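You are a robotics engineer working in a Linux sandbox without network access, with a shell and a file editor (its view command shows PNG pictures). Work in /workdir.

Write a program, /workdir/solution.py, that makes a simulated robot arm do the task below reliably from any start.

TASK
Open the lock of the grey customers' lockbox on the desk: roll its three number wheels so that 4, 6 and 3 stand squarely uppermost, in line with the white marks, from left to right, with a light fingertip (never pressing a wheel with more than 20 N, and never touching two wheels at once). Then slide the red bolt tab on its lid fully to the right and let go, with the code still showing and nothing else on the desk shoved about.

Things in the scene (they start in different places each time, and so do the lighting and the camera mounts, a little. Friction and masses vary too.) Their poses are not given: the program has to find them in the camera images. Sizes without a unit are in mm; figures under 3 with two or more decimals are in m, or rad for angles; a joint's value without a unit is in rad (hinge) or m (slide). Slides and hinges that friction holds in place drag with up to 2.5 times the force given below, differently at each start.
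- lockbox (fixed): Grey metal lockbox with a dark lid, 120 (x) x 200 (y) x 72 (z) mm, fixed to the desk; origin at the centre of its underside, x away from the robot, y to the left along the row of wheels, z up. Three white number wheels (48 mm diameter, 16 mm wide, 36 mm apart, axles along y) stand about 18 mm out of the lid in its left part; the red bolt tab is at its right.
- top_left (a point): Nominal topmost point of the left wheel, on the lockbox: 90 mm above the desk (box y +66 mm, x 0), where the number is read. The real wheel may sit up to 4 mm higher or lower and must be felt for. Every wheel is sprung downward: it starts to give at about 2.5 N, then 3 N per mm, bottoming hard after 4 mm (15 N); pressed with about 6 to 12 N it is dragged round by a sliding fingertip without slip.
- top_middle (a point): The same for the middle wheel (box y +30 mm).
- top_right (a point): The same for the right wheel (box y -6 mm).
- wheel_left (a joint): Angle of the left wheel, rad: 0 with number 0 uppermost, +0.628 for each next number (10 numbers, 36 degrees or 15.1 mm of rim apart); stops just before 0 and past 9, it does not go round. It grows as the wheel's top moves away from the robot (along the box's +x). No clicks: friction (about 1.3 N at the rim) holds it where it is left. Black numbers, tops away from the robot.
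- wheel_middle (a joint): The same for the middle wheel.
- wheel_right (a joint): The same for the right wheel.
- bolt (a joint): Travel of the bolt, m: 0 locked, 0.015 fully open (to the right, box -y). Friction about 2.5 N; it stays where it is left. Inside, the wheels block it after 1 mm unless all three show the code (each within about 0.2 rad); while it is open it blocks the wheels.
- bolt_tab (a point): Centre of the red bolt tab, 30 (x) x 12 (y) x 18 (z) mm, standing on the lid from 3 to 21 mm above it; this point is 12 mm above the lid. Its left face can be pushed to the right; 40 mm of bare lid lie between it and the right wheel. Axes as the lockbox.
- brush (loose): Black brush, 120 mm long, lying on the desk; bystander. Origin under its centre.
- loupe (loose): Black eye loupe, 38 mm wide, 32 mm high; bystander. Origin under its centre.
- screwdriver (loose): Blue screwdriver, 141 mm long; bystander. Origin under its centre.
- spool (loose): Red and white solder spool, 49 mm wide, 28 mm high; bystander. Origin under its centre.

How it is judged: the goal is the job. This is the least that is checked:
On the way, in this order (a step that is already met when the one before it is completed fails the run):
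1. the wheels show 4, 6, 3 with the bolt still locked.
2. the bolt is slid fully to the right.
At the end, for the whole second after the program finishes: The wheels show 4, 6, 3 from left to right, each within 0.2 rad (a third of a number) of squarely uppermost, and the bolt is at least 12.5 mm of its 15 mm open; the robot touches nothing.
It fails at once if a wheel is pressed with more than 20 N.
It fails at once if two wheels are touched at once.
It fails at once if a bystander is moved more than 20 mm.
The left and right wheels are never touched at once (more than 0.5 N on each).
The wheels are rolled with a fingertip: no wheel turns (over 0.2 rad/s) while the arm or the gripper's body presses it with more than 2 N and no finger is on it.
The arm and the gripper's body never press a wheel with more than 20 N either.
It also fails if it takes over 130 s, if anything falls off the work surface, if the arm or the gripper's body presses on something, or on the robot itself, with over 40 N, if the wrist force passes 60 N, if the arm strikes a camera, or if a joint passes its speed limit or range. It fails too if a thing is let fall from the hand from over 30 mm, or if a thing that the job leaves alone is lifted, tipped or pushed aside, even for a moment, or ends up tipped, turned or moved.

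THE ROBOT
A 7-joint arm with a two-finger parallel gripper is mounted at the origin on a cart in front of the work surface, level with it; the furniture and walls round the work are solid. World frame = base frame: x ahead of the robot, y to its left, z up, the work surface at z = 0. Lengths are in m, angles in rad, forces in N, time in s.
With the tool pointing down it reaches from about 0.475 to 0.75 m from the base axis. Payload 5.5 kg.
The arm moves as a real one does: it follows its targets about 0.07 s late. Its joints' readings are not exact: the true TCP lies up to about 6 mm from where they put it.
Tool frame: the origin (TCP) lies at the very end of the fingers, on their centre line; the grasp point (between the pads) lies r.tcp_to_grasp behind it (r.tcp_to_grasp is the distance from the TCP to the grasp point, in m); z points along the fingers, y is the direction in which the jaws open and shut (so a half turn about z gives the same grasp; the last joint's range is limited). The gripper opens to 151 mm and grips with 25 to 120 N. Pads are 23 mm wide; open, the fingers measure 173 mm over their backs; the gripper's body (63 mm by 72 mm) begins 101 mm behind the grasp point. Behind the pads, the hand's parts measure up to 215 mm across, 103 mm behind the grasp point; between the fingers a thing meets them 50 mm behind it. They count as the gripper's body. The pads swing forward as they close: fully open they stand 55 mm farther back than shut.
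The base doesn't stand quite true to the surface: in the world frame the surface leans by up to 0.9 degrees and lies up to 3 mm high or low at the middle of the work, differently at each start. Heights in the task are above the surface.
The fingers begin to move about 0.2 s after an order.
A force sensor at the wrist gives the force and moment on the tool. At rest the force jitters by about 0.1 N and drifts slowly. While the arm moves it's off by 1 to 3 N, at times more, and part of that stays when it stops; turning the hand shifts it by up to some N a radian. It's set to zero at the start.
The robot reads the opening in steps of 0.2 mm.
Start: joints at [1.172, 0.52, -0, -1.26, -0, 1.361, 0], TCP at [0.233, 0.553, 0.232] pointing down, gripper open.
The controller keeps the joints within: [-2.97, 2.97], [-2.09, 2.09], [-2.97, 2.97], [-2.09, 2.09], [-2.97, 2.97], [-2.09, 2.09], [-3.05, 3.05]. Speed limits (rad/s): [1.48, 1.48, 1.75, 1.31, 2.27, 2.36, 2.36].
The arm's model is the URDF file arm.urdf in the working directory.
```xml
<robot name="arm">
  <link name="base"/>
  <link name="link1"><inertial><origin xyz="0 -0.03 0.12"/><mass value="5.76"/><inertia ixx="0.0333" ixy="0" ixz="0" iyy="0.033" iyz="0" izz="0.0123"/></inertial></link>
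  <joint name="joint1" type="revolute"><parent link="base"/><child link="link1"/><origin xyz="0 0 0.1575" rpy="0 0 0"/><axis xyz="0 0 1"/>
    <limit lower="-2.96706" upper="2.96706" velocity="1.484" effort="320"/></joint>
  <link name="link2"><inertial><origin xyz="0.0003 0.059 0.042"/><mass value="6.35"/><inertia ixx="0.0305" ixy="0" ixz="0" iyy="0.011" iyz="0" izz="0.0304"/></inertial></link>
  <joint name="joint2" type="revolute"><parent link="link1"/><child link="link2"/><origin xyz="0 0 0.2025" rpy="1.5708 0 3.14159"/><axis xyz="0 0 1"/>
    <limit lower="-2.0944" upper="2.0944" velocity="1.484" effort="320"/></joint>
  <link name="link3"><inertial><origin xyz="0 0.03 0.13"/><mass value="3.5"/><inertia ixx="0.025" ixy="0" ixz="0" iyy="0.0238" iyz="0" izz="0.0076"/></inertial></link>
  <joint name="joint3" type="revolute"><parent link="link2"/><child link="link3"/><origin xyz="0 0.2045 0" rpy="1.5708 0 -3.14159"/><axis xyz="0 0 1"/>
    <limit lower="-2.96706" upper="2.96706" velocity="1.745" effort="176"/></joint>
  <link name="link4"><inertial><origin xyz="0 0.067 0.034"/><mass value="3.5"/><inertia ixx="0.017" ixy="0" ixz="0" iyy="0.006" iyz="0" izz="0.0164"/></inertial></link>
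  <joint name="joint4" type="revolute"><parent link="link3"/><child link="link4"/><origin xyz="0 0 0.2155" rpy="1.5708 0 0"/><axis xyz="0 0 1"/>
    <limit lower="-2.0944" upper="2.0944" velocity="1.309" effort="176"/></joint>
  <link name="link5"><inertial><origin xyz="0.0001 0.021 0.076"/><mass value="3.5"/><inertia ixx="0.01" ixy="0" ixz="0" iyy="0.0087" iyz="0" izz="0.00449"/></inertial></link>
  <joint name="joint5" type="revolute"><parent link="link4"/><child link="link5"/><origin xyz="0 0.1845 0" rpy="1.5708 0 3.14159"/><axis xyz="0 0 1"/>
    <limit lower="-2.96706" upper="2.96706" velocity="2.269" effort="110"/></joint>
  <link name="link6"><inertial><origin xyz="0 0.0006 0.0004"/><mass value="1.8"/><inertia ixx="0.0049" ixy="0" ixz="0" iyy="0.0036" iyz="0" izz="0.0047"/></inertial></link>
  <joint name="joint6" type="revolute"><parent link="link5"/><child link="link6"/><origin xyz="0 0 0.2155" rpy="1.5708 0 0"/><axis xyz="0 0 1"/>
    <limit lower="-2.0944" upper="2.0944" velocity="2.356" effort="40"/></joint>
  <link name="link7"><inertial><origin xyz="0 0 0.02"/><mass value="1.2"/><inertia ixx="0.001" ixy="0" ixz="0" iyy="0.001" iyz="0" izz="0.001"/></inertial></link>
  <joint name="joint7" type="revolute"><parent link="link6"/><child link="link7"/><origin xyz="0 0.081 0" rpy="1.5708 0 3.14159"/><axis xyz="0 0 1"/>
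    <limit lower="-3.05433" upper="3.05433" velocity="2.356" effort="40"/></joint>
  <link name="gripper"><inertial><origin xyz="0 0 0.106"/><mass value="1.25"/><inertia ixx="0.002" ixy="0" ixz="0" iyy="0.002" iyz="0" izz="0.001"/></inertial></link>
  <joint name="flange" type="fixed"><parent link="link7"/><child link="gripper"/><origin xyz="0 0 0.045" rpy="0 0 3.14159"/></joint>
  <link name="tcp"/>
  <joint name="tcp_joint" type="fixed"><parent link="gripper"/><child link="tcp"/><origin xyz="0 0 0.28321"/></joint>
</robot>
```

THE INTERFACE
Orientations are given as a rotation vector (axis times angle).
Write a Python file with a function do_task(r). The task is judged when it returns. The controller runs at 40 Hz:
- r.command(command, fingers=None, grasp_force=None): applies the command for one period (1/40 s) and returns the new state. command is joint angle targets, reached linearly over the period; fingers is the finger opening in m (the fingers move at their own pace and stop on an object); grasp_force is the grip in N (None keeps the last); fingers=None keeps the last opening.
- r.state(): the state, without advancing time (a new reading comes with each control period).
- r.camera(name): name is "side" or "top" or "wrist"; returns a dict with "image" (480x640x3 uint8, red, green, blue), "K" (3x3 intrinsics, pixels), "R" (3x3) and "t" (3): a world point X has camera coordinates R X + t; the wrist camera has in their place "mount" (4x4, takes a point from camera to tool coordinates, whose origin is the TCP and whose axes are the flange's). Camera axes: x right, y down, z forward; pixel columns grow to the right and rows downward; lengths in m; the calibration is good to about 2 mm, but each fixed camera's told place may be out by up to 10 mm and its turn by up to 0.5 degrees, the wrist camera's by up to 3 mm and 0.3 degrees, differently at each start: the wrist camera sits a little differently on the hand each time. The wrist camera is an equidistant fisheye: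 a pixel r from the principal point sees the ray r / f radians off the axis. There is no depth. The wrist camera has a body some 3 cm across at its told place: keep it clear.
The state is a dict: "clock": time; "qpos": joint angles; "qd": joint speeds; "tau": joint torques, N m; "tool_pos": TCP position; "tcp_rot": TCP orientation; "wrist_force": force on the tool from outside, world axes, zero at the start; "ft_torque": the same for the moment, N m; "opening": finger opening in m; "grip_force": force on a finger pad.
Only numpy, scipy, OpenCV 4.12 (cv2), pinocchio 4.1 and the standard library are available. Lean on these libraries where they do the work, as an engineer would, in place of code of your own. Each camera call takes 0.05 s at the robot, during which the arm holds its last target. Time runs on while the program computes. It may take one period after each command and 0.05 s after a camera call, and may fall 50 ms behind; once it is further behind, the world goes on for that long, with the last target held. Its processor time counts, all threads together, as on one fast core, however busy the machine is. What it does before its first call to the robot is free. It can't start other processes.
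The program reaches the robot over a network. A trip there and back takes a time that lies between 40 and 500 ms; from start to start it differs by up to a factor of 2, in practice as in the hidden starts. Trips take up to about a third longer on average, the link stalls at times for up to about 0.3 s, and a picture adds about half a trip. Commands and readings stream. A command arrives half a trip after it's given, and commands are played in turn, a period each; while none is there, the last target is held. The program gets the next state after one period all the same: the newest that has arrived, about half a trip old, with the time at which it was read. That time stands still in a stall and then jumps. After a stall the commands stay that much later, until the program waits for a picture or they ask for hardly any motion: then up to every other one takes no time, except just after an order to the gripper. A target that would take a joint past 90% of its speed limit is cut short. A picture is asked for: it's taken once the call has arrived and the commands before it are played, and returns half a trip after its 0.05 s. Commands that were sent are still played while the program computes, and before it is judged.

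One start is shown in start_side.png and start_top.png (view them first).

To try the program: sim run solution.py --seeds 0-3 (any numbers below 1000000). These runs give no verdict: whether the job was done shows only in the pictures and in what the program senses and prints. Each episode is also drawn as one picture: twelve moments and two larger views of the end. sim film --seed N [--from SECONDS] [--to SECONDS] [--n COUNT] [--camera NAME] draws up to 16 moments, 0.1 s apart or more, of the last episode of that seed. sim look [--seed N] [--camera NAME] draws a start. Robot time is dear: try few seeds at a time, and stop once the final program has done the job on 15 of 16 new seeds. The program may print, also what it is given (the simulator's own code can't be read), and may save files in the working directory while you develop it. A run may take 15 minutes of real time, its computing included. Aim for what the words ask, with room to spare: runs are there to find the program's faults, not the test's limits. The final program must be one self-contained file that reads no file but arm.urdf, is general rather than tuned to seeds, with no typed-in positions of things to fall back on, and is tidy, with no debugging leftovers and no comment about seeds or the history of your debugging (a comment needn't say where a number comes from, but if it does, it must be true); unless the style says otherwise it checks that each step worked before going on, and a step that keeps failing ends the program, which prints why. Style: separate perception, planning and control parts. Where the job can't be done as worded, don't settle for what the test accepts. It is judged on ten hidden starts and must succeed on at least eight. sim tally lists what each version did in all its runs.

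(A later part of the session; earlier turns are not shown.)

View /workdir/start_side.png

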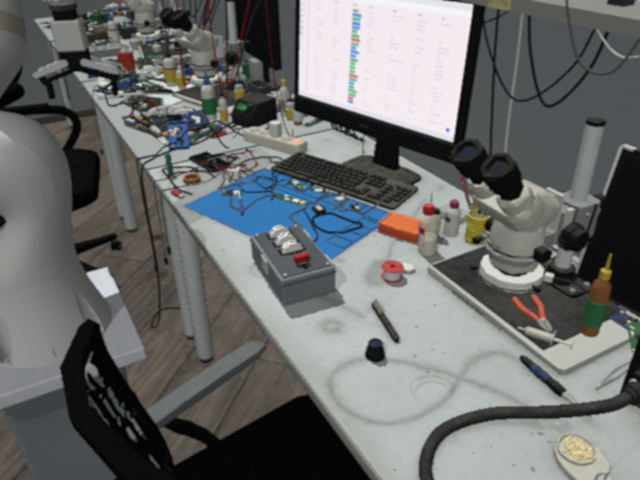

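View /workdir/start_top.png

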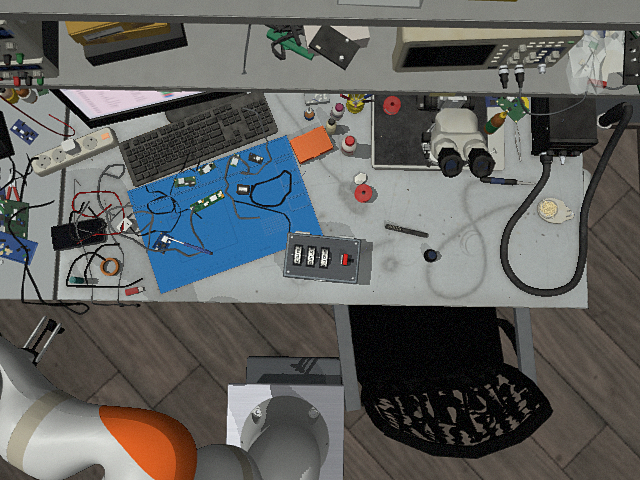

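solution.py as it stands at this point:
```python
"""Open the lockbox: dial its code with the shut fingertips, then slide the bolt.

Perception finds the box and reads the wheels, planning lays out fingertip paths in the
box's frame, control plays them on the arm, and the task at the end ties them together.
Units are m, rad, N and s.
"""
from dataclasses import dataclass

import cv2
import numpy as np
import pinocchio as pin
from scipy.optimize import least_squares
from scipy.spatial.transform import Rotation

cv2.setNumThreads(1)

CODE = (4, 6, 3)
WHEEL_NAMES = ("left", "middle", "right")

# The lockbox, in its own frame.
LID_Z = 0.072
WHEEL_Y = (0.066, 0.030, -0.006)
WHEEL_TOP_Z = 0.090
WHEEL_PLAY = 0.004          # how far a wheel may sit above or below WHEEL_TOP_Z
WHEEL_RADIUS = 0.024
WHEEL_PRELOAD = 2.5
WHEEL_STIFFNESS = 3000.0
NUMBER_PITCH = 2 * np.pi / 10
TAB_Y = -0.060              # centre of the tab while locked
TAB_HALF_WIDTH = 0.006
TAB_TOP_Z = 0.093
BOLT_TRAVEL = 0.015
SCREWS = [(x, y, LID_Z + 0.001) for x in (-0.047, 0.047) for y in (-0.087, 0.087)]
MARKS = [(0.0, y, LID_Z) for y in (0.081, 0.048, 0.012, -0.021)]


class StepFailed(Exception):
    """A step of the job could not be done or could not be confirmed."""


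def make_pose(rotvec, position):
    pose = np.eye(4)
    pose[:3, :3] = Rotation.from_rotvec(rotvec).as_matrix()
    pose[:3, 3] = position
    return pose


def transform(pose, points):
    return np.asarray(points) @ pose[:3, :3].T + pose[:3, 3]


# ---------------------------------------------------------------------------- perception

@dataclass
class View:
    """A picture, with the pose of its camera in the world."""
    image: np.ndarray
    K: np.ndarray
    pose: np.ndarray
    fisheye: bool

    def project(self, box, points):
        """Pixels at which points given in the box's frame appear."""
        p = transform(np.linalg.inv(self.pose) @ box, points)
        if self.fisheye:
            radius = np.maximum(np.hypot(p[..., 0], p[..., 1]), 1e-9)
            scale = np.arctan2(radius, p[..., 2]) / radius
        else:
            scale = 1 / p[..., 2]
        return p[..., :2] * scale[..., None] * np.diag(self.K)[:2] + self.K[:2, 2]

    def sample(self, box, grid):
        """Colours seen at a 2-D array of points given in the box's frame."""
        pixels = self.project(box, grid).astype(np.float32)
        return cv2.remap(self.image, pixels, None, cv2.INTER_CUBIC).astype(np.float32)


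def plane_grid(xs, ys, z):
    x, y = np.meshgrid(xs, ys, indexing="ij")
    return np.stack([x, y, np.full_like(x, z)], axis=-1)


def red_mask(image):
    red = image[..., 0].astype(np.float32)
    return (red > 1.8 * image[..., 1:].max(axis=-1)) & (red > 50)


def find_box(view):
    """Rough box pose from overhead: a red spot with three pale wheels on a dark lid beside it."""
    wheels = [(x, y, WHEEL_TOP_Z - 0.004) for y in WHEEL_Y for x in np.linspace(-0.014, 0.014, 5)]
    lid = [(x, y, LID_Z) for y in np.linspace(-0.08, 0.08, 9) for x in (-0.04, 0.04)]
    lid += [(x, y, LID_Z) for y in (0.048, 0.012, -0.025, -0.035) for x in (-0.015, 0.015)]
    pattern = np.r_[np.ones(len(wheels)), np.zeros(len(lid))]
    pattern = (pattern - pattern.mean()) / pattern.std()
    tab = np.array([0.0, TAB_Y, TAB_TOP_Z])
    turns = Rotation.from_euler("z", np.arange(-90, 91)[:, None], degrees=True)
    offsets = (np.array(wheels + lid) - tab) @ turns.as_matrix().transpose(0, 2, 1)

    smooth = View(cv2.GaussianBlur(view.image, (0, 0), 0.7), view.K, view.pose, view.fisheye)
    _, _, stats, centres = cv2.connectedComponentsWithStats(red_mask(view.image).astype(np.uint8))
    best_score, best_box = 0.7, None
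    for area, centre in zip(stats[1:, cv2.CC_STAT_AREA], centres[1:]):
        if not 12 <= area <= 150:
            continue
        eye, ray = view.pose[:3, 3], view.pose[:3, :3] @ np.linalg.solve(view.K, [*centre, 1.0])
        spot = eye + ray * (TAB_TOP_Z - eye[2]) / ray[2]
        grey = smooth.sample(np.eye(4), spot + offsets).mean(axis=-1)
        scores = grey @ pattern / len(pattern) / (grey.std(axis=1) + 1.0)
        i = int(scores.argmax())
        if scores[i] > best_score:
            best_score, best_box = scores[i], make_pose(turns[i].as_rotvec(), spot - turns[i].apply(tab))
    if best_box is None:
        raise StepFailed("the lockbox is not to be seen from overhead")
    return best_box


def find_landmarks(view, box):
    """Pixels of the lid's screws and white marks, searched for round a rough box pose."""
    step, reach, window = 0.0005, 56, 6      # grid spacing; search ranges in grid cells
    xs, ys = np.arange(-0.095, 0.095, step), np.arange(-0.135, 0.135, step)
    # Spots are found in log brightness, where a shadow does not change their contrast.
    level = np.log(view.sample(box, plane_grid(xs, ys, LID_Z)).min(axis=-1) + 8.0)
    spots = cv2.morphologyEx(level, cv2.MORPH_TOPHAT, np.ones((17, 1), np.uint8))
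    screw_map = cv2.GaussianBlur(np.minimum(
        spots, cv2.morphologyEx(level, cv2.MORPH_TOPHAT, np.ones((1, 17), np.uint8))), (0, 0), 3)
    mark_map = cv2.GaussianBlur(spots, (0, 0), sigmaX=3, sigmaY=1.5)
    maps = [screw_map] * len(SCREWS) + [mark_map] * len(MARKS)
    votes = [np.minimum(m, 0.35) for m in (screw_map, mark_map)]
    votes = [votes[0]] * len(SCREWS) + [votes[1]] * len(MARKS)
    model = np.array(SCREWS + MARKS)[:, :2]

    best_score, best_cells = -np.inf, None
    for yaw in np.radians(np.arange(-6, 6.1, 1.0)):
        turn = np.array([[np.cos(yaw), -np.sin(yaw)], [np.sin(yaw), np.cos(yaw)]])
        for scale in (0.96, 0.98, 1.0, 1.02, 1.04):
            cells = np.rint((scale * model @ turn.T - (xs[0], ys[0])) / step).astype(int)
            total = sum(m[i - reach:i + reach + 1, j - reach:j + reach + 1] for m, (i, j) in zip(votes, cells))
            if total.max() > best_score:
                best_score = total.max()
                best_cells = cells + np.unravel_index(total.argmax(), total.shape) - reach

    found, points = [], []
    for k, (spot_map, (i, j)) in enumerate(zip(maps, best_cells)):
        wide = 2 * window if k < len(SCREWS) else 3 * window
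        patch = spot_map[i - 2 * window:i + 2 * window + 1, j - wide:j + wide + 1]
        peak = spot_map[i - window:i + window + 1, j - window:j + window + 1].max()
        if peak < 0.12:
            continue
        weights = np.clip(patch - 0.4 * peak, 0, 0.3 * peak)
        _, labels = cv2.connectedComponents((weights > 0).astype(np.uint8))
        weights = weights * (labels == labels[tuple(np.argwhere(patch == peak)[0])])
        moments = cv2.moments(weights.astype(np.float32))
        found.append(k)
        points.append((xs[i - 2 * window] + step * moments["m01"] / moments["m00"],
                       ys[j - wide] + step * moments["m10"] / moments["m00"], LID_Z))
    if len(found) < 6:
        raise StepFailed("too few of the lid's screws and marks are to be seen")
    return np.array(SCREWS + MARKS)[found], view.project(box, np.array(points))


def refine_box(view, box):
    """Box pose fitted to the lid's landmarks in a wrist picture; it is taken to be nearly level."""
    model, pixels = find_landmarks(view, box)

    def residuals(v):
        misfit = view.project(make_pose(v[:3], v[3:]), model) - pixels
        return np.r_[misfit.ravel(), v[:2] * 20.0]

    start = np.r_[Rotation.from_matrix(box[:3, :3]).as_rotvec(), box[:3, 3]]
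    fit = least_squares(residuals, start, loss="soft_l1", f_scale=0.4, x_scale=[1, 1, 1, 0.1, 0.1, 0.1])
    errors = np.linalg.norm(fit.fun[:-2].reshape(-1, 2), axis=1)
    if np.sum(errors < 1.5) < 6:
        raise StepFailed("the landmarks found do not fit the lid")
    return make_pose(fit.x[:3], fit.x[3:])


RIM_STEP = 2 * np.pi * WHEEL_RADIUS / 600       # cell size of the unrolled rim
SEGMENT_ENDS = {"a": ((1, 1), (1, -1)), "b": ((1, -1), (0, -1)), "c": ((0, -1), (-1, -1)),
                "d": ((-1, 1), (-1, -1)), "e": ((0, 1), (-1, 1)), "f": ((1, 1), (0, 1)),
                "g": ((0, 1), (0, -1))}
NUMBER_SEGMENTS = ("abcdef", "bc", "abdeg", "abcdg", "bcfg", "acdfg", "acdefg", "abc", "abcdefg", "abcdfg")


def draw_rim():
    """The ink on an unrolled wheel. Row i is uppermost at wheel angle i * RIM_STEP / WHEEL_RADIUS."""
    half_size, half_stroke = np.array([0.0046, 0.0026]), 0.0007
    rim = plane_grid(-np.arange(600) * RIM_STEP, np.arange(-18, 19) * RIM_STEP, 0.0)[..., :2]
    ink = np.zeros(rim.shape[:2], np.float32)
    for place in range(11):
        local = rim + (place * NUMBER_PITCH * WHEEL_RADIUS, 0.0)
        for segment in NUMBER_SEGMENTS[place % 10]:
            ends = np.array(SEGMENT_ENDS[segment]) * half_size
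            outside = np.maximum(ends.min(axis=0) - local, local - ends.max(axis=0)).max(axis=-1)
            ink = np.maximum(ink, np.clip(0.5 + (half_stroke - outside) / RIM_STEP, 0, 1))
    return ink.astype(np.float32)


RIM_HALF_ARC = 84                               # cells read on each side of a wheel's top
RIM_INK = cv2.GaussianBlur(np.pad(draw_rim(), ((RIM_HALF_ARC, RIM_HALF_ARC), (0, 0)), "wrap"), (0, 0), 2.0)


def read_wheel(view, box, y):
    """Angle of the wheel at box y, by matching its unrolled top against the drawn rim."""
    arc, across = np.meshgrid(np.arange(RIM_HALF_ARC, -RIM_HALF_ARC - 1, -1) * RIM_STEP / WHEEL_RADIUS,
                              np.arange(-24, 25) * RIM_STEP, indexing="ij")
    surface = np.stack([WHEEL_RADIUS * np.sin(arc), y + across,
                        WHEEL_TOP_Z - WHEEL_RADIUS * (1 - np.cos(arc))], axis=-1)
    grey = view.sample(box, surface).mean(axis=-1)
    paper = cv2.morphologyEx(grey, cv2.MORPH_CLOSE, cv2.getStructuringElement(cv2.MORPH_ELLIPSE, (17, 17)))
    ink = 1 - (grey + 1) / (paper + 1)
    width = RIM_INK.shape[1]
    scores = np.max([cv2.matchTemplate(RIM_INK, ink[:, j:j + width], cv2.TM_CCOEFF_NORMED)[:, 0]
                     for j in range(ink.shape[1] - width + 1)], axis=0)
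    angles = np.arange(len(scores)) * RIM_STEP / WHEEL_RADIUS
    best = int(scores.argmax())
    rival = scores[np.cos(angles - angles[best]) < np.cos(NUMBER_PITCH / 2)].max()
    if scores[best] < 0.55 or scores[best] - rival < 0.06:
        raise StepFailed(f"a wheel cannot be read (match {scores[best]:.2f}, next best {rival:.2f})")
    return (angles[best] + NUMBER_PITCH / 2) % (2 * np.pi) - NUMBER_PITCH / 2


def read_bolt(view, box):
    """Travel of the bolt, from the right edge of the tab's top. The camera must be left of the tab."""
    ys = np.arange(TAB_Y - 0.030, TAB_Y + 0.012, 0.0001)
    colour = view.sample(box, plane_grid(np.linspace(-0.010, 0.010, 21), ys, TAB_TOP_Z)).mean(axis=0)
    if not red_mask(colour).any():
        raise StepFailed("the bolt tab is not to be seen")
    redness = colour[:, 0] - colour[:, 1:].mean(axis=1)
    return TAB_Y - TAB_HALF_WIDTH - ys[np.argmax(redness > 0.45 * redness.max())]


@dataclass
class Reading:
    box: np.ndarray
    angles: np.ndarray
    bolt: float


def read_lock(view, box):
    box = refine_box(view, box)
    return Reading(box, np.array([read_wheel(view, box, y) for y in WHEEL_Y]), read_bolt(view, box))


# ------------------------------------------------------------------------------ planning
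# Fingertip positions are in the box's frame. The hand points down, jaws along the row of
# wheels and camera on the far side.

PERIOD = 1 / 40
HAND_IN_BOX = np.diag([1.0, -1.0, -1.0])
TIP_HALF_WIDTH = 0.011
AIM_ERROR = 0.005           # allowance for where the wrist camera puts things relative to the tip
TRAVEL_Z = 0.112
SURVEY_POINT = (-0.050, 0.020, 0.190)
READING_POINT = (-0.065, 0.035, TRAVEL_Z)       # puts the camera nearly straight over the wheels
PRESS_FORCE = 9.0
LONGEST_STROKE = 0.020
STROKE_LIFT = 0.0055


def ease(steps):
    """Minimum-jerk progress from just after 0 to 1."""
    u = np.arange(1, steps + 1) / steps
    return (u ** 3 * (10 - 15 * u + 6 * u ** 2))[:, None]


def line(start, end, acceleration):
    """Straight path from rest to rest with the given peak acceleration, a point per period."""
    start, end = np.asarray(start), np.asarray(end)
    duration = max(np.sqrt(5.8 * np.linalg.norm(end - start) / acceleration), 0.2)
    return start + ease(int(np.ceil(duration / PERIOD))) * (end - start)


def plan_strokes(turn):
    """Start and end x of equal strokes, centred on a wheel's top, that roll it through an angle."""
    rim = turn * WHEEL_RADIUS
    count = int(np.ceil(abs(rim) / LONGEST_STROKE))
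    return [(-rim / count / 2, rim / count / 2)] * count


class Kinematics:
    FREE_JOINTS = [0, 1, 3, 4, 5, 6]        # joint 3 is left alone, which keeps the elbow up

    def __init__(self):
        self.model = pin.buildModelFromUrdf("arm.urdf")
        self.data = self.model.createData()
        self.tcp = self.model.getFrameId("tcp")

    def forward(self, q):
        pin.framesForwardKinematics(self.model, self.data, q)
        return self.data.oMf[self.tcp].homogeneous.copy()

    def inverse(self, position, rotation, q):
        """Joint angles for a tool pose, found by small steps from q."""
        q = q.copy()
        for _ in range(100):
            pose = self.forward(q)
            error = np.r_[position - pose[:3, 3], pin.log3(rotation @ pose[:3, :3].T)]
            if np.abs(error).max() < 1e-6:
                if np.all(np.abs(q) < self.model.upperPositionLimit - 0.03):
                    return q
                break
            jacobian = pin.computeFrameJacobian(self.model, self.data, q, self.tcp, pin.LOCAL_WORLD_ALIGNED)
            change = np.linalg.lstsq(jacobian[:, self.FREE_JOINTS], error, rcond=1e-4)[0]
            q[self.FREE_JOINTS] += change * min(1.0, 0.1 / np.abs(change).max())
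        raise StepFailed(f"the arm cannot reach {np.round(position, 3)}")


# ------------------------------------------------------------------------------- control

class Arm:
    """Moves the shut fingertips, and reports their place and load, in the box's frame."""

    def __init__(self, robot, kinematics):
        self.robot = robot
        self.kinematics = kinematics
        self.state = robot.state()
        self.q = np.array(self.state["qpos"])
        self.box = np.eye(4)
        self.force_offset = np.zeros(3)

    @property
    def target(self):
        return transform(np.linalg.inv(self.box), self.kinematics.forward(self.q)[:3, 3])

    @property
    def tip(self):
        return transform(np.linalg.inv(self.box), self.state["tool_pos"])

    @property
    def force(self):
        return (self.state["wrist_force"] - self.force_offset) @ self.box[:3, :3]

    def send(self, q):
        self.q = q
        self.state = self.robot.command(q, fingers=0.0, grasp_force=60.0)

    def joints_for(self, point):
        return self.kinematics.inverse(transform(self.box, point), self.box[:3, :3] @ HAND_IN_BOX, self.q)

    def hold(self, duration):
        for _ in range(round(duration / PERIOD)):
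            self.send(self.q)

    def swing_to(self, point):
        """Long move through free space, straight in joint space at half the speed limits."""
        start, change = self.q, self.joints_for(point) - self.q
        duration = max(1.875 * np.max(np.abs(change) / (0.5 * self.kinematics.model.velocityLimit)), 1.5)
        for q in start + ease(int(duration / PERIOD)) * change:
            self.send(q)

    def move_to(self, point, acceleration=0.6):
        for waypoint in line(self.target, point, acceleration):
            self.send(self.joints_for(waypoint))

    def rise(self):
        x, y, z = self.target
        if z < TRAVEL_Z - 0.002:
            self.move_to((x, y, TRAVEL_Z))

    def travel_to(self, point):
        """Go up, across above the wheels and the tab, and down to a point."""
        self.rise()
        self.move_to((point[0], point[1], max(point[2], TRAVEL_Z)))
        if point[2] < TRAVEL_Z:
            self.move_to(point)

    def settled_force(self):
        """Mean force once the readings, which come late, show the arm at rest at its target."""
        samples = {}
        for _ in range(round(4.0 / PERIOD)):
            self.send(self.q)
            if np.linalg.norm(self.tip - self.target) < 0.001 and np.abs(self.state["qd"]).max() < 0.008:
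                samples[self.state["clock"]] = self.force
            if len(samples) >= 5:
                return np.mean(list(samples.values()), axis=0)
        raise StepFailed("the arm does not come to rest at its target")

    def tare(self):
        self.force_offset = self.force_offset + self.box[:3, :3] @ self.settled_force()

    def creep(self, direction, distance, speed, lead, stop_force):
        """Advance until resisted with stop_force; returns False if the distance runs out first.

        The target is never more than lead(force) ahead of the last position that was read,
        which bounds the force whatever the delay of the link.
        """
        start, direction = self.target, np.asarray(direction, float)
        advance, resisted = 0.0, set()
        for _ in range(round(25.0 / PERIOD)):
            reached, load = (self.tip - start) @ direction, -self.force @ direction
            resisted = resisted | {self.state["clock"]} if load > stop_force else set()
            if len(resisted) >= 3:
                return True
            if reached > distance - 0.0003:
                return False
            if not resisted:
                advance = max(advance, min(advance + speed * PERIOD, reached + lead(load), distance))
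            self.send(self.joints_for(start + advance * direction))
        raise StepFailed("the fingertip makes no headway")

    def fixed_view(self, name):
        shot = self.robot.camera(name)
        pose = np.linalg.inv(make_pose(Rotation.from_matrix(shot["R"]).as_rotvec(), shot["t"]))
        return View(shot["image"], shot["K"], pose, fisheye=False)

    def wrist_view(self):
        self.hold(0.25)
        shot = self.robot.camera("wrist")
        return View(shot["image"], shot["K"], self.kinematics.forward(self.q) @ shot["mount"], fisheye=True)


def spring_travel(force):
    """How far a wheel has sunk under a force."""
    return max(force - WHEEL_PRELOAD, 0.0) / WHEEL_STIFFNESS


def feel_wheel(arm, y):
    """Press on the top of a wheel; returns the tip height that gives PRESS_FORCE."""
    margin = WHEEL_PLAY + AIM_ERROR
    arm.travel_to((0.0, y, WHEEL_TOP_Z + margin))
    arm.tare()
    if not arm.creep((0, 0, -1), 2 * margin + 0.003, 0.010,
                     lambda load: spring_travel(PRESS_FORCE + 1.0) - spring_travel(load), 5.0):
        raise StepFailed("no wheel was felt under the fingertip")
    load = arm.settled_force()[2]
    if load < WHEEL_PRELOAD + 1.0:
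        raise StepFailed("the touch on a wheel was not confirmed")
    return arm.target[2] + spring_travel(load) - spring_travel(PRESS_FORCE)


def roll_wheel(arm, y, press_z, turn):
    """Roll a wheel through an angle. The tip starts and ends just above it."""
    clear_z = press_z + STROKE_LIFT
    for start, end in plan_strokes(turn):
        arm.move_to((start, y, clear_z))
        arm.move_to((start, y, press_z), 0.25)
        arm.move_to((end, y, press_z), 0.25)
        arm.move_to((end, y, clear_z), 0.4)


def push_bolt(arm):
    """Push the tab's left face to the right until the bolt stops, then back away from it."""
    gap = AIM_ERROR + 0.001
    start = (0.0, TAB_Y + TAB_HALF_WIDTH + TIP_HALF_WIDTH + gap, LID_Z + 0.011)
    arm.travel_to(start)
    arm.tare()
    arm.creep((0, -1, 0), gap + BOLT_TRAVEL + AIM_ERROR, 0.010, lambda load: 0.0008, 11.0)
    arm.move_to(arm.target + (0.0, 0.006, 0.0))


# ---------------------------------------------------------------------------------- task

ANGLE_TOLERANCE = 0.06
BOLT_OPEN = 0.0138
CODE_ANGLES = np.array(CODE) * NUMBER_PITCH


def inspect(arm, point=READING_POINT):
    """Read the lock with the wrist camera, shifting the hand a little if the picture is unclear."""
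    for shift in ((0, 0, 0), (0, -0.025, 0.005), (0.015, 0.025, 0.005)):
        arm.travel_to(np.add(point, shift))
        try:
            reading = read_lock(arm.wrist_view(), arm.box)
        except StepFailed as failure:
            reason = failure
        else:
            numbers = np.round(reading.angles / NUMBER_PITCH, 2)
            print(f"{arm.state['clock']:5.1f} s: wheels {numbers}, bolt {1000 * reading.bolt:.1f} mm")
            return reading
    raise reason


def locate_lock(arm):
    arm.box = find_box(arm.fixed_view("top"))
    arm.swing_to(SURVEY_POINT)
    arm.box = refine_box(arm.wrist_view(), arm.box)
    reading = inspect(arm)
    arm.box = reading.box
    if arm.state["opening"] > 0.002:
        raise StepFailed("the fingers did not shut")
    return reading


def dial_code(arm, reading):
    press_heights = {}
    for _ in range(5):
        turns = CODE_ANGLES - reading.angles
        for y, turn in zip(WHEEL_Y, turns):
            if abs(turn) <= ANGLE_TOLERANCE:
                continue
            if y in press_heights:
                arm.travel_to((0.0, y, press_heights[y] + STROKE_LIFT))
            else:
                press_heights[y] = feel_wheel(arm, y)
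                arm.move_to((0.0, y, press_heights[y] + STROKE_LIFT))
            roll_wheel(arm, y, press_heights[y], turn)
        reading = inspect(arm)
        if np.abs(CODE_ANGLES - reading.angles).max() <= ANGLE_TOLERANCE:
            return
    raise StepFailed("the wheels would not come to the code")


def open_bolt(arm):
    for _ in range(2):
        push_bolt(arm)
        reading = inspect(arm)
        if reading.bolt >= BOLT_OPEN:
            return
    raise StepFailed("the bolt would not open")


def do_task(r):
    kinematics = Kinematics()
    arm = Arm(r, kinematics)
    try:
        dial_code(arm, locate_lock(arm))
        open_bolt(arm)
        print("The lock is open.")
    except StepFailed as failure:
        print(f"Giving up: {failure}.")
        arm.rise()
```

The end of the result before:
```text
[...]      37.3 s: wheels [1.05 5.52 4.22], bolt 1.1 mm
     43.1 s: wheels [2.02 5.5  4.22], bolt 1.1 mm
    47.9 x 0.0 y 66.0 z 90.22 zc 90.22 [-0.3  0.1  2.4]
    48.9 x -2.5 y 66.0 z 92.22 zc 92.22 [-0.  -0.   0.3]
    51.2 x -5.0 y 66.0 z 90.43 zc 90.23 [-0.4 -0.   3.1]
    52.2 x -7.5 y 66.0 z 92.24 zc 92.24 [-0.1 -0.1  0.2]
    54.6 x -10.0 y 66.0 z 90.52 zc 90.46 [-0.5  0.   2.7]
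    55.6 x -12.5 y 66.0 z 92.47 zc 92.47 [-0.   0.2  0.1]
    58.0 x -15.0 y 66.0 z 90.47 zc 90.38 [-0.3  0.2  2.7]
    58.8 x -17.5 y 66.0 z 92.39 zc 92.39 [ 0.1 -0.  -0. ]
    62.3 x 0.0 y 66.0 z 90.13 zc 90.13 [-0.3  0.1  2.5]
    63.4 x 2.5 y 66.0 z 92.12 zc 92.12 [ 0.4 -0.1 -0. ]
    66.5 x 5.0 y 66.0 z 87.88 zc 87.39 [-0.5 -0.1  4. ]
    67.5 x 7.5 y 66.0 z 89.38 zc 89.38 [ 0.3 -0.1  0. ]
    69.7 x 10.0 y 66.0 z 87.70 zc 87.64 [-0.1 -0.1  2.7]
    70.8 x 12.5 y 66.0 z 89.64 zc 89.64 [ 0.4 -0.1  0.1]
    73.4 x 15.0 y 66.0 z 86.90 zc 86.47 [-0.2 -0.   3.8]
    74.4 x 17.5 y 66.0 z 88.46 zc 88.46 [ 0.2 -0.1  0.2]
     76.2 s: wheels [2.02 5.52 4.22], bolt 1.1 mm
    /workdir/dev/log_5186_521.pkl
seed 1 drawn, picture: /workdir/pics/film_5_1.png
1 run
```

```bash
cd /workdir; cat > dev/e2.py <<'E'
def touch(arm,x,y,z):
    arm.move_to((x,y,z+0.0028))
    while np.linalg.norm(arm.tip-arm.target)>0.0004: arm.send(arm.q)
    n=len(_LOG); arm.creep((0,0,-1),0.016,0.006,lambda l:0.002,1.2)
    L=np.array(_LOG[n:]); i=np.where(L[:,9]<1.2)[0]; zc=L[i[-1],6] if len(i) else L[0,6]
    print(f"{arm.state['clock']:.1f} x {x*1e3:.1f} y {y*1e3:.1f} zc {zc*1e3:.2f}",np.round(arm.force,1))
    arm.move_to((x,y,zc+0.0028)); return zc
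def do_task(r):
    arm=Arm(r,Kinematics()); rd=locate_lock(arm)
    for y in WHEEL_Y[1:]:
        arm.travel_to((-.021,y,0.099)); arm.tare(); z=0.096
        for x in np.arange(-21,22,3)*1e-3: z=touch(arm,x,y,z)
    y=WHEEL_Y[0]
    arm.travel_to((.01,y,0.095)); arm.tare(); z=.091
    for x in np.arange(12,31,3)*1e-3: z=touch(arm,x,y,z)
    arm.travel_to((.01,y-.012,0.095)); arm.tare()
    for dy in np.arange(-12,19,3)*1e-3: z=touch(arm,.01,y+dy,.0905)
    inspect(arm)
E
cat solution.py dev/e2.py dev/wrap.py > dev/run.py; sim run dev/run.py --seeds 1
```

```text
seed 1: ran (125.17 s, 0.05 s of it while the program computed)
  peaks (forces smoothed over 0.04 s; joint_speed as a share of its limit): {'wrist_N': 6.44, 'joint_speed': 0.5}
  printed:
      5.0 s: wheels [1.02 5.52 4.22], bolt 1.2 mm
    10.1 x -21.0 y 30.0 zc 89.50 [0.1 0.  2.1]
    11.8 x -18.0 y 30.0 zc 90.70 [-0.1  0.   1.8]
    13.6 x -15.0 y 30.0 zc 91.43 [-0.4  0.3  2. ]
    15.6 x -12.0 y 30.0 zc 91.77 [-0.5  0.2  2.6]
    17.6 x -9.0 y 30.0 zc 91.84 [-0.5  0.3  2.8]
    19.5 x -6.0 y 30.0 zc 92.15 [ 0.1 -0.   2.2]
    21.3 x -3.0 y 30.0 zc 93.05 [ 0.2 -0.   1.5]
    23.0 x 0.0 y 30.0 zc 93.99 [0.2 0.2 1.8]
    24.8 x 3.0 y 30.0 zc 94.71 [0.1 0.3 1.6]
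    26.8 x 6.0 y 30.0 zc 94.71 [-0.2  0.   1.9]
    28.9 x 9.0 y 30.0 zc 94.43 [-0.   0.   2.1]
    31.0 x 12.0 y 30.0 zc 94.17 [ 0.1 -0.1  2.2]
    33.0 x 15.0 y 30.0 zc 93.96 [-0.1  0.2  2.6]
    35.1 x 18.0 y 30.0 zc 93.62 [0.  0.  2.5]
    37.2 x 21.0 y 30.0 zc 93.44 [ 0.2 -0.   1.7]
    43.8 x -21.0 y -6.0 zc 85.64 [-0.  -0.1  1.8]
    45.5 x -18.0 y -6.0 zc 87.25 [-0.4  0.3  2.2]
    46.8 x -15.0 y -6.0 zc 89.95 [-2.  -0.4  1.8]
    48.1 x -12.0 y -6.0 zc 92.70 [-2.3 -0.5  1.6]
    49.8 x -9.0 y -6.0 zc 94.41 [-0.4 -0.   2. ]
    51.9 x -6.0 y -6.0 zc 94.42 [-0.1 -0.1  1.9]
    54.0 x -3.0 y -6.0 zc 94.34 [-0.4  0.3  2.2]
    56.1 x 0.0 y -6.0 zc 94.46 [-0.1  0.   2. ]
    58.2 x 3.0 y -6.0 zc 94.44 [-0.7 -0.1  2. ]
    60.3 x 6.0 y -6.0 zc 94.27 [-0.5  0.   3.1]
    62.3 x 9.0 y -6.0 zc 94.38 [-0.4  0.   2.2]
    64.4 x 12.0 y -6.0 zc 94.35 [0.2 0.6 1.6]
    67.0 x 15.0 y -6.0 zc 91.33 [-0.3 -0.1  1.9]
    69.6 x 18.0 y -6.0 zc 88.42 [-0.3 -0.2  1.5]
    72.2 x 21.0 y -6.0 zc 86.15 [-0.3 -0.   1.9]
    76.5 x 12.0 y 66.0 zc 90.97 [-0.4 -0.2  2.2]
    78.6 x 15.0 y 66.0 zc 90.86 [-0.1  0.2  2.4]
    80.6 x 18.0 y 66.0 zc 90.66 [-0.2 -0.1  2.4]
    82.6 x 21.0 y 66.0 zc 90.50 [-0.3 -0.1  2.4]
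    84.7 x 24.0 y 66.0 zc 90.25 [0.1 0.2 2.6]
    86.8 x 27.0 y 66.0 zc 90.12 [-0.1  0.   2.2]
    89.6 x 30.0 y 66.0 zc 86.93 [1.1 0.  1.3]
    93.7 x 10.0 y 54.0 zc 89.67 [0.1 0.1 2.3]
    95.9 x 10.0 y 57.0 zc 89.44 [-0.2 -0.1  1.9]
    98.2 x 10.0 y 60.0 zc 89.31 [ 0.  -0.1  1.9]
    100.6 x 10.0 y 63.0 zc 89.00 [-0.  -0.2  1.9]
    103.1 x 10.0 y 66.0 zc 88.67 [-0.1 -0.   2.8]
    105.6 x 10.0 y 69.0 zc 88.35 [-0.3 -0.3  2.2]
    108.1 x 10.0 y 72.0 zc 88.18 [-0.2 -0.3  2.6]
    110.7 x 10.0 y 75.0 zc 88.24 [-0.2 -0.1  1.6]
    113.3 x 10.0 y 78.0 zc 88.18 [-0.3 -0.1  2.1]
    115.9 x 10.0 y 81.0 zc 87.63 [-0.1  0.   1.4]
    121.1 x 10.0 y 84.0 zc 77.55 [ 0.1 -0.2  0.2]
    123.0 s: wheels [1.27 5.72 4.25], bolt 1.1 mm
    /workdir/dev/log_5186_521.pkl
seed 1 drawn, picture: /workdir/pics/film_6_1.png
1 run
```

```bash
cd /workdir; cat > dev/e3.py <<'E'
OPEN=[0.0]
def _snd(self,q):
    self.q=q; self.state=self.robot.command(q,fingers=OPEN[0],grasp_force=60.)
Arm.send=_snd
def probe(arm,p,d,dist,lead):
    arm.move_to(p); arm.tare()
    n=len(_LOG); ok=arm.creep(d,dist,0.006,lambda l:lead,1.2)
    L=np.array(_LOG[n:]); i=np.where(-L[:,7:10]@d<1.2)[0]; pc=L[i[-1],4:7] if len(i) else L[0,4:7]
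    arm.hold(.5)
    print(f"{arm.state['clock']:.1f} open {arm.state['opening']*1e3:.1f} dir {d} {ok} contact",np.round(pc*1e3-[0,-6,0],2),'F',np.round(arm.force,1),'target',np.round(arm.target*1e3-[0,-6,0],2),'tip',np.round(arm.tip*1e3-[0,-6,0],2))
    arm.move_to(p)
def do_task(r):
    arm=Arm(r,Kinematics()); rd=locate_lock(arm); y=WHEEL_Y[2]
    arm.travel_to((.0015,y-.024,0.091))
    probe(arm,(.0015,y-.024,0.0905),(0,1,0),.016,.0008)
    probe(arm,(.0015,y-.024,0.083),(0,1,0),.012,.0008)
    arm.travel_to((.0015,y,0.098))
    for dy in (.009,.0105,.012,.0135,.015): probe(arm,(.0015,y+dy,0.096),(0,0,-1),.012,.002)
    arm.move_to((.0015,y,.1)); OPEN[0]=0.012; arm.hold(1); inspect(arm); arm.travel_to((.0015,y,0.098))
    for dy in (-.006,-.004,-.002,0,.002,.004,.006): probe(arm,(.0015,y+dy,0.096),(0,0,-1),.013,.002)
    inspect(arm)
E
cat solution.py dev/e3.py dev/wrap.py > dev/run.py; sim run dev/run.py --seeds 1
```

```text
seed 1: ran (55.31 s)
  peaks (forces smoothed over 0.04 s; joint_speed as a share of its limit): {'wrist_N': 5.85, 'joint_speed': 0.5}
  printed:
      5.0 s: wheels [1.02 5.52 4.22], bolt 1.2 mm
    10.7 open -0.0 dir (0, 1, 0) True contact [  1.51 -20.42  90.51] F [ 0.  -3.1 -0.1] target [  1.5  -19.62  90.5 ] tip [  1.53 -19.9   90.52]
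    14.5 open -0.0 dir (0, 1, 0) True contact [  1.51 -21.48  83.  ] F [-0.4 -4.1 -0.2] target [  1.5  -20.68  83.  ] tip [  1.52 -21.09  83.03]
    18.3 open -0.0 dir (0, 0, -1) True contact [ 1.51  9.   94.26] F [-0.3  0.3  4.8] target [ 1.5   9.   92.49] tip [ 1.58  8.97 92.62]
    20.8 open -0.0 dir (0, 0, -1) True contact [ 1.51 10.5  94.26] F [-0.6 -0.2  5.1] target [ 1.5  10.5  92.26] tip [ 1.59 10.47 92.4 ]
    23.2 open -0.0 dir (0, 0, -1) True contact [ 1.51 12.   94.03] F [-0.2  0.   5. ] target [ 1.5  12.   92.03] tip [ 1.6  11.97 92.18]
    25.7 open -0.0 dir (0, 0, -1) True contact [ 1.53 13.5  93.52] F [-0.   0.6  4.3] target [ 1.5  13.5  91.52] tip [ 1.61 13.52 91.65]
    29.1 open -0.0 dir (0, 0, -1) True contact [ 1.52 15.1  90.48] F [-0.1  1.9  4.6] target [ 1.5 15.  89. ] tip [ 1.58 15.14 89.12]
     32.2 s: wheels [1.   5.52 4.22], bolt 1.2 mm
    36.4 open 12.0 dir (0, 0, -1) True contact [ 1.52 -6.   93.98] F [-0.7  0.6  5.6] target [ 1.5  -6.   91.98] tip [ 1.59 -5.99 92.14]
    38.8 open 12.0 dir (0, 0, -1) True contact [ 1.51 -4.   93.96] F [-0.4  0.1  5.2] target [ 1.5  -4.   91.96] tip [ 1.59 -4.   92.11]
    41.6 open 12.0 dir (0, 0, -1) True contact [ 1.52 -2.01 93.86] F [-0.5  0.2  4.9] target [ 1.5  -2.   91.86] tip [ 1.59 -2.01 92.01]
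    44.1 open 12.0 dir (0, 0, -1) True contact [ 1.520e+00 -1.000e-02  9.395e+01] F [-0.5 -0.2  5.3] target [ 1.5   0.   91.95] tip [ 1.590e+00 -6.000e-02  9.212e+01]
    46.7 open 12.0 dir (0, 0, -1) True contact [ 1.52  1.99 93.97] F [-1.2 -0.   5.7] target [ 1.5   2.   91.97] tip [ 1.59  1.94 92.14]
    49.0 open 12.0 dir (0, 0, -1) True contact [ 1.51  3.99 94.02] F [-0.7 -0.2  5.3] target [ 1.5   4.   92.28] tip [ 1.58  3.95 92.43]
    51.4 open 12.0 dir (0, 0, -1) True contact [ 1.5   5.99 94.04] F [-0.6  0.   5.7] target [ 1.5   6.   92.04] tip [ 1.58  5.95 92.2 ]
     53.2 s: wheels [1.   5.52 4.22], bolt 1.2 mm
    /workdir/dev/log_5186_521.pkl
seed 1 drawn, picture: /workdir/pics/film_7_1.png
1 run
```

```bash
cd /workdir; cat > dev/fit.py <<'E'
import sys; sys.path.insert(0,'.')
from solution import *
import pickle
np.set_printoptions(precision=2,suppress=True,linewidth=200)
data=[(0,1.03-4,[-15,-10,-5,0,5,10,15],np.array([86.88,87.07,87.6,89,90.1,90.4,89.96])+.4),
(0,2.02-4,[-15,-10,-5,0,5,10,15],np.array([90.56,90.58,90.63,90.2,88.37,87.76,87.33])+.4),
(1,5.52-6,list(range(-21,7,3)),[89.5,90.7,91.43,91.77,91.84,92.15,93.05,93.99,94.71,94.71]),
(2,4.22-3,list(range(-21,22,3)),[85.64,87.25,89.95,92.7,94.41,94.42,94.34,94.46,94.44,94.27,94.38,94.35,91.33,88.42,86.15])]
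def H(x,b,s,L):
    xs=np.linspace(x-L,x+L,400); c=np.where(abs(xs)<24,np.sqrt(np.maximum(576-xs**2,0)),-9)
    a=b+np.pi/4+np.pi/2*np.arange(4); P=s*2**.5*np.c_[np.sin(a),np.cos(a)]; P=P[P[:,1]>P[:,1].min()+1e-9]; P=P[P[:,0].argsort()]
    return max(c.max(),np.interp(xs,P[:,0],P[:,1],left=-9,right=-9).max())
def res(v): return np.concatenate([[v[w]+H(x+v[3],n*NUMBER_PITCH,v[4],v[5])-z for x,z in zip(X,Z)] for w,n,X,Z in data])
f=least_squares(res,[63,67,64,-1,21.5,11],diff_step=1e-2);print('axis z x3, x offset, half side, tip half length',f.x,'rms',f.fun.std());print(f.fun)
D=pickle.load(open('dev/p1_518.pkl','rb'));out=[]
for c in (D['V'][3],D['V'][1],pickle.load(open('dev/p0.pkl','rb'))['closed']):
    v=View(c['image'],c['K'],c['mount'],True)
    im=v.sample(np.eye(4),plane_grid(np.arange(25,-15,-.08)*1e-3,np.arange(-25,25,.08)*1e-3,0))
    im=(255*(im.clip(0,255)/255)**.6).astype(np.uint8)[...,::-1].copy()
    cv2.rectangle(im,(int(14/.08),int(14/.08)),(int(36/.08),int(36/.08)),(0,0,255));out.append(im)
cv2.imwrite('dev/m.png',np.hstack(out))
E
python3 dev/fit.py
```

View /workdir/dev/m.png

```text
axis z x3, x offset, half side, tip half length [63.75 68.01 63.96 -1.06 21.52 11.33] rms 0.17425703036962187
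[-0.    0.28 -0.16 -0.04  0.09 -0.21  0.23  0.06  0.04 -0.    0.07  0.2  -0.41 -0.12 -0.02  0.03  0.11  0.18  0.17 -0.14 -0.25 -0.25 -0.04  0.22 -0.22 -0.3   0.11  0.48 -0.05 -0.05  0.04 -0.09 -0.08
  0.08 -0.02 -0.14 -0.01  0.01  0.21]
```

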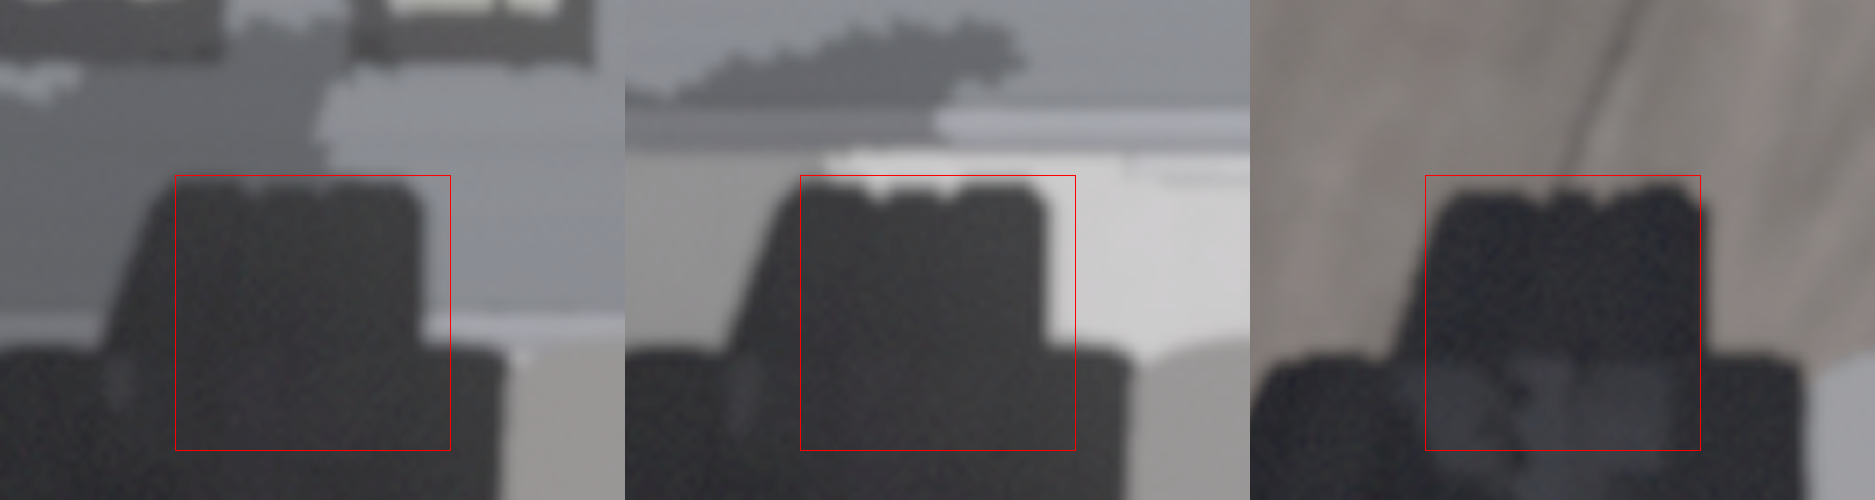

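```bash
cd /workdir; python3 - <<'E'
s=open('solution.py').read()
def rep(a,b):
    global s
    assert s.count(a)==1,a
    s=s.replace(a,b)
def between(a,b,new):
    global s
    i=s.index(a); j=s.index(b,i) if b else len(s); s=s[:i]+new+s[j:]

rep('''NUMBER_PITCH = 2 * np.pi / 10
''','''# The wheels look round but are not round to the touch: the four corners of a square stand
# out of the rim. A side of the square is uppermost when the wheel shows its code number.
CORNER_RADIUS = 0.0304
NUMBER_PITCH = 2 * np.pi / 10
''')
rep('''

class StepFailed(Exception):
    """A step of the job could not be done or could not be confirmed."""
''','''
# The end of the shut fingers, in the tool frame.
TIP_HALF_LENGTH = 0.0115
TIP_HALF_WIDTH = 0.011


class StepFailed(Exception):
    """A step of the job could not be done or could not be confirmed."""


class Overload(StepFailed):
    """The fingertip met more force than its path allows for."""
''')
rep('''RIM_STEP = 2''','''def first_rise(positions, brightness):
    """Where a brightness profile that starts on the black finger leaves it."""
    outside = np.flatnonzero(brightness > brightness[:10].mean() + 8)
    if len(outside) == 0:
        raise StepFailed("the fingertip does not stand out in the wrist picture")
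    near = np.abs(positions - positions[outside[0]]) < 0.002
    slope = np.gradient(brightness) * near
    return np.average(positions, weights=np.maximum(slope - 0.3 * slope.max(), 0))


def find_fingertip(view, tool):
    """How far from its true place, in the tool frame, the wrist camera sees the fingertip."""
    xs = np.arange(0.002, 0.020, 0.0001)
    ahead = view.sample(tool, plane_grid(xs, np.linspace(-0.006, 0.006, 25), 0.0)).mean(axis=(1, 2))
    front = first_rise(xs, ahead)
    sides = []
    for sign in (1, -1):
        ys = sign * np.arange(0.003, 0.020, 0.0001)
        face = plane_grid(ys, np.linspace(-0.020, -0.008, 13), front)[..., [2, 0, 1]]
        sides.append(first_rise(ys, view.sample(tool, face).mean(axis=(1, 2))))
    offset = np.array([front - TIP_HALF_LENGTH, np.mean(sides), 0.0])
    if np.abs(offset).max() > 0.006 or abs(sides[0] - sides[1] - 2 * TIP_HALF_WIDTH) > 0.003:
        raise StepFailed("the outline found is not the fingertip's")
    return offset


RIM_STEP = 2''')
between('TIP_HALF_WIDTH = 0.011\nAIM','def ease','''HEIGHT_ERROR = 0.005        # allowance for the lid's height as the wrist camera gives it
TRAVEL_Z = 0.112
SURVEY_POINT = (-0.050, 0.020, 0.190)
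SIGHTING_POINT = (-0.038, 0.025, TRAVEL_Z)      # shows the fingertip against bare lid
READING_POINT = (-0.065, 0.035, TRAVEL_Z)       # puts the camera nearly straight over the wheels
PRESS_FORCE = 8.5
HOVER = 0.006               # above the pressed wheel, which springs back by less than half of this
SECTOR = np.pi / 4          # corners and round stretches of rim take turns at this pitch
STROKE_END = np.radians(30)
SHORTEST_STROKE = np.radians(4)


''')
between('def plan_strokes','class Kinematics','''def crest_height(angle):
    """Height of a wheel's highest point over its axle, at an angle from its code number."""
    corner = angle % (2 * SECTOR) - SECTOR
    return max(WHEEL_RADIUS, CORNER_RADIUS * np.cos(corner))


@dataclass
class Stroke:
    """One drag of the fingertip, with heights measured from the wheel's axle."""
    path: np.ndarray
    crest_before: float
    crest_after: float


def plan_strokes(y, error):
    """Strokes that bring the wheel at box y to its code number from an angle error away.

    Each stroke carries one corner, or one round stretch between two corners, over the top.
    It starts shortly before the top and ends well after it: downhill needs less friction.
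    """
    sign, progress, strokes = -np.sign(error), -abs(error), []
    while progress < 0:
        sector = int(np.floor((progress - STROKE_END + SHORTEST_STROKE) / SECTOR)) + 1
        goal = min(sector * SECTOR + STROKE_END, 0.0)
        angles = line([progress], [goal], 9.0)[:, 0] - sector * SECTOR
        if sector % 2:
            x, z = CORNER_RADIUS * np.sin(angles), CORNER_RADIUS * np.cos(angles)
        else:
            # Running a little ahead keeps the tip's rear edge off the corner that follows.
            x, z = WHEEL_RADIUS * angles + 0.0015, np.full_like(angles, WHEEL_RADIUS)
        path = np.column_stack([sign * x, np.full_like(x, y), z])
        strokes.append(Stroke(path, crest_height(progress), crest_height(goal)))
        progress = goal
    return strokes


''')
rep('''        self.force_offset = np.zeros(3)
''','''        self.force_offset = np.zeros(3)
        self.camera_correction = np.eye(4)
''')
rep('''    @property
    def target(self):
        return transform(np.linalg.inv(self.box), self.kinematics.forward(self.q)[:3, 3])
''','''    @property
    def tool(self):
        return self.kinematics.forward(self.q)

    @property
    def target(self):
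        return transform(np.linalg.inv(self.box), self.tool[:3, 3])
''')
between('    def move_to','    def rise','''    def follow(self, path, press_limit=np.inf):
        for point in path:
            self.send(self.joints_for(point))
            if self.force[2] > press_limit:
                raise Overload(f"the fingertip is pressed with {self.force[2]:.0f} N")

    def move_to(self, point, acceleration=0.6, press_limit=np.inf):
        self.follow(line(self.target, point, acceleration), press_limit)

''')
rep('''        return View(shot["image"], shot["K"], self.kinematics.forward(self.q) @ shot["mount"], fisheye=True)''',
'''        return View(shot["image"], shot["K"], self.tool @ self.camera_correction @ shot["mount"], fisheye=True)''')
between('def feel_wheel',None,'''def feel_wheel(arm, stroke):
    """Press a wheel where a stroke starts; returns the height of its axle under PRESS_FORCE."""
    x, y, height = stroke.path[0]
    margin = WHEEL_PLAY + HEIGHT_ERROR
    arm.travel_to((x, y, WHEEL_TOP_Z - WHEEL_RADIUS + height + margin))
    arm.tare()
    if not arm.creep((0, 0, -1), 2 * margin + 0.003, 0.010,
                     lambda load: spring_travel(PRESS_FORCE + 1.5) - spring_travel(load), 4.5):
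        raise StepFailed("no wheel was felt under the fingertip")
    load = arm.settled_force()[2]
    if load < WHEEL_PRELOAD + 1.0:
        raise StepFailed("the touch on a wheel was not confirmed")
    axle_z = arm.tip[2] + spring_travel(load) - spring_travel(PRESS_FORCE) - height
    arm.move_to((x, y, axle_z + stroke.crest_before + HOVER))
    return axle_z


def roll_wheel(arm, strokes, axle_z):
    """Play strokes on a wheel. The fingertip starts and ends clear above it."""
    limit = PRESS_FORCE + 5.0
    for stroke in strokes:
        path = stroke.path + (0.0, 0.0, axle_z)
        arm.move_to((*path[0, :2], axle_z + stroke.crest_before + HOVER), 0.6, limit)
        arm.move_to(path[0], 0.25, limit)
        arm.follow(path, limit)
        arm.move_to((*path[-1, :2], axle_z + stroke.crest_after + HOVER), 0.4, limit)


def push_bolt(arm):
    """Push the tab's left face to the right until the bolt stops, then back away from it."""
    gap = 0.004
    arm.travel_to((0.0, TAB_Y + TAB_HALF_WIDTH + TIP_HALF_WIDTH + gap, LID_Z + 0.011))
    arm.tare()
    arm.creep((0, -1, 0), gap + BOLT_TRAVEL + 0.004, 0.010, lambda load: 0.0022, 10.5)
    arm.move_to(arm.target + (0.0, 0.007, 0.0))


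# ---------------------------------------------------------------------------------- task

CODE_ANGLES = np.array(CODE) * NUMBER_PITCH
ANGLE_TOLERANCE = 0.05
STROKES_PER_LOOK = 3
BOLT_OPEN = 0.014


def look(arm, point, interpret):
    """Interpret a wrist picture from a point, shifting the hand a little if it is unclear."""
    for shift in ((0, 0, 0), (0.002, -0.020, 0.003), (0.004, 0.020, 0.006)):
        arm.travel_to(np.add(point, shift))
        try:
            return interpret(arm.wrist_view())
        except StepFailed as failure:
            reason = failure
    raise reason


def inspect(arm):
    reading = look(arm, READING_POINT, lambda view: read_lock(view, arm.box))
    numbers = np.round(reading.angles / NUMBER_PITCH, 2)
    print(f"{arm.state['clock']:5.1f} s: wheels {numbers}, bolt {1000 * reading.bolt:.1f} mm")
    return reading


def locate_lock(arm):
    """Find the box, and line the wrist camera up with the fingertip; returns a first reading."""
    arm.box = find_box(arm.fixed_view("top"))
    arm.swing_to(SURVEY_POINT)
    arm.box = look(arm, SURVEY_POINT, lambda view: refine_box(view, arm.box))
    if arm.state["opening"] > 0.002:
        raise StepFailed("the fingers did not shut")
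    arm.camera_correction[:3, 3] = -look(arm, SIGHTING_POINT, lambda view: find_fingertip(view, arm.tool))
    reading = inspect(arm)
    arm.box = reading.box
    return reading


def dial_code(arm, reading):
    """Roll the wheels a few strokes at a time, reading them in between, until the code shows."""
    axle_heights = {}
    for _ in range(7):
        try:
            for y, error in zip(WHEEL_Y, reading.angles - CODE_ANGLES):
                if abs(error) <= ANGLE_TOLERANCE:
                    continue
                strokes = plan_strokes(y, error)[:STROKES_PER_LOOK]
                if y in axle_heights:
                    arm.travel_to((*strokes[0].path[0, :2], TRAVEL_Z))
                else:
                    axle_heights[y] = feel_wheel(arm, strokes[0])
                roll_wheel(arm, strokes, axle_heights[y])
        except Overload as overload:
            print(f"Lifting off to look and feel again: {overload}.")
            axle_heights.pop(y)
        reading = inspect(arm)
        if np.abs(reading.angles - CODE_ANGLES).max() <= ANGLE_TOLERANCE:
            return reading
    raise StepFailed("the wheels would not come to the code")


def open_bolt(arm, locked):
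    for _ in range(2):
        push_bolt(arm)
        reading = inspect(arm)
        if np.abs(reading.angles - CODE_ANGLES).max() > 2 * ANGLE_TOLERANCE:
            raise StepFailed("the code no longer shows")
        if reading.bolt - locked.bolt >= BOLT_OPEN:
            return
    raise StepFailed("the bolt would not open")


def do_task(r):
    kinematics = Kinematics()
    arm = Arm(r, kinematics)
    try:
        reading = locate_lock(arm)
        reading = dial_code(arm, reading)
        open_bolt(arm, reading)
        print("The lock is open.")
    except StepFailed as failure:
        print(f"Giving up: {failure}.")
        arm.rise()
''')
rep('''    def follow(''','''    def follow(''')
open('solution.py','w').write(s)
E
cat > dev/t3.py <<'E'
import sys; sys.path.insert(0,'.')
from solution import *
import pickle
np.set_printoptions(precision=2,suppress=True,linewidth=200)
D=pickle.load(open('dev/p1_518.pkl','rb'))
for c in D['V'][:5]+[pickle.load(open('dev/p0.pkl','rb'))['closed']]:
    try: print(find_fingertip(View(c['image'],c['K'],c['mount'],True),np.eye(4))*1e3)
    except StepFailed as e: print(e)
def H(x,b,s=21.5,L=11.5):
    xs=np.linspace(x-L,x+L,400); c=np.where(abs(xs)<24,np.sqrt(np.maximum(576-xs**2,0)),-9)
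    a=b+np.pi/4+np.pi/2*np.arange(4); P=s*2**.5*np.c_[np.sin(a),np.cos(a)]; P=P[P[:,1]>P[:,1].min()+1e-9]; P=P[P[:,0].argsort()]
    return max(c.max(),np.interp(xs,P[:,0],P[:,1],left=-9,right=-9).max())
for e in (-1.87,2.5,.06,-.33):
    print(e)
    for s in plan_strokes(0,e): print(len(s.path),s.path[[0,-1]][:,[0,2]].ravel()*1e3,s.crest_before*1e3,s.crest_after*1e3)
# height mismatch (mm) under aim and angle errors
for dx,da in ((0,0),(1.5,0),(-1.5,0),(0,.06),(0,-.06),(1.5,.06),(-1.5,-.06),(1.5,-.06),(-1.5,.06)):
    d=[]
    for e in np.linspace(-3.7,-.06,60):
        p=e
        for s in plan_strokes(0,e):
            sec=int(np.floor((p-STROKE_END+SHORTEST_STROKE)/SECTOR))+1;g=min(sec*SECTOR+STROKE_END,0)
            d+=[H(x*1e3+dx,a+da)-z*1e3 for a,(x,_,z) in list(zip(line([p],[g],9.)[:,0],s.path))[::3]];p=g
    print(dx,da,np.round([min(d),max(d)],2))
E
python3 dev/t3.py
```

```text
[-1.38 -1.52  0.  ]
[-1.39 -1.53  0.  ]
[-1.37 -1.53  0.  ]
[-0.95 -1.47  0.  ]
[-1.11 -1.53  0.  ]
[-1.78  1.09  0.  ]
-1.87
30 [-5.67 24.   14.07 24.  ] 26.87717007865782 29.364145119187675
29 [-7.86 29.37 15.2  26.33] 29.364145119187675 26.327172275046937
17 [-4.77 24.    1.5  24.  ] 26.327172275046937 24.0
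2.5
27 [  4.35  30.09 -15.2   26.33] 30.086204959023046 26.327172275046937
29 [  4.78  24.   -14.07  24.  ] 26.327172275046937 29.364145119187675
29 [  7.86  29.37 -15.2   26.33] 29.364145119187675 26.327172275046937
17 [ 4.77 24.   -1.5  24.  ] 26.327172275046937 24.0
0.06
8 [-0.08 24.   -1.5  24.  ] 24.0 24.0
-0.33
19 [-6.41 24.    1.5  24.  ] 27.301813766852273 24.0
0 0 [-0.14  0.36]
1.5 0 [-0.35  0.85]
-1.5 0 [-0.02  0.23]
0 0.06 [-0.96  0.52]
0 -0.06 [-0.63  1.23]
1.5 0.06 [-0.96  0.52]
-1.5 -0.06 [-0.63  0.86]
1.5 -0.06 [-0.63  1.81]
-1.5 0.06 [-0.96  1.06]
```

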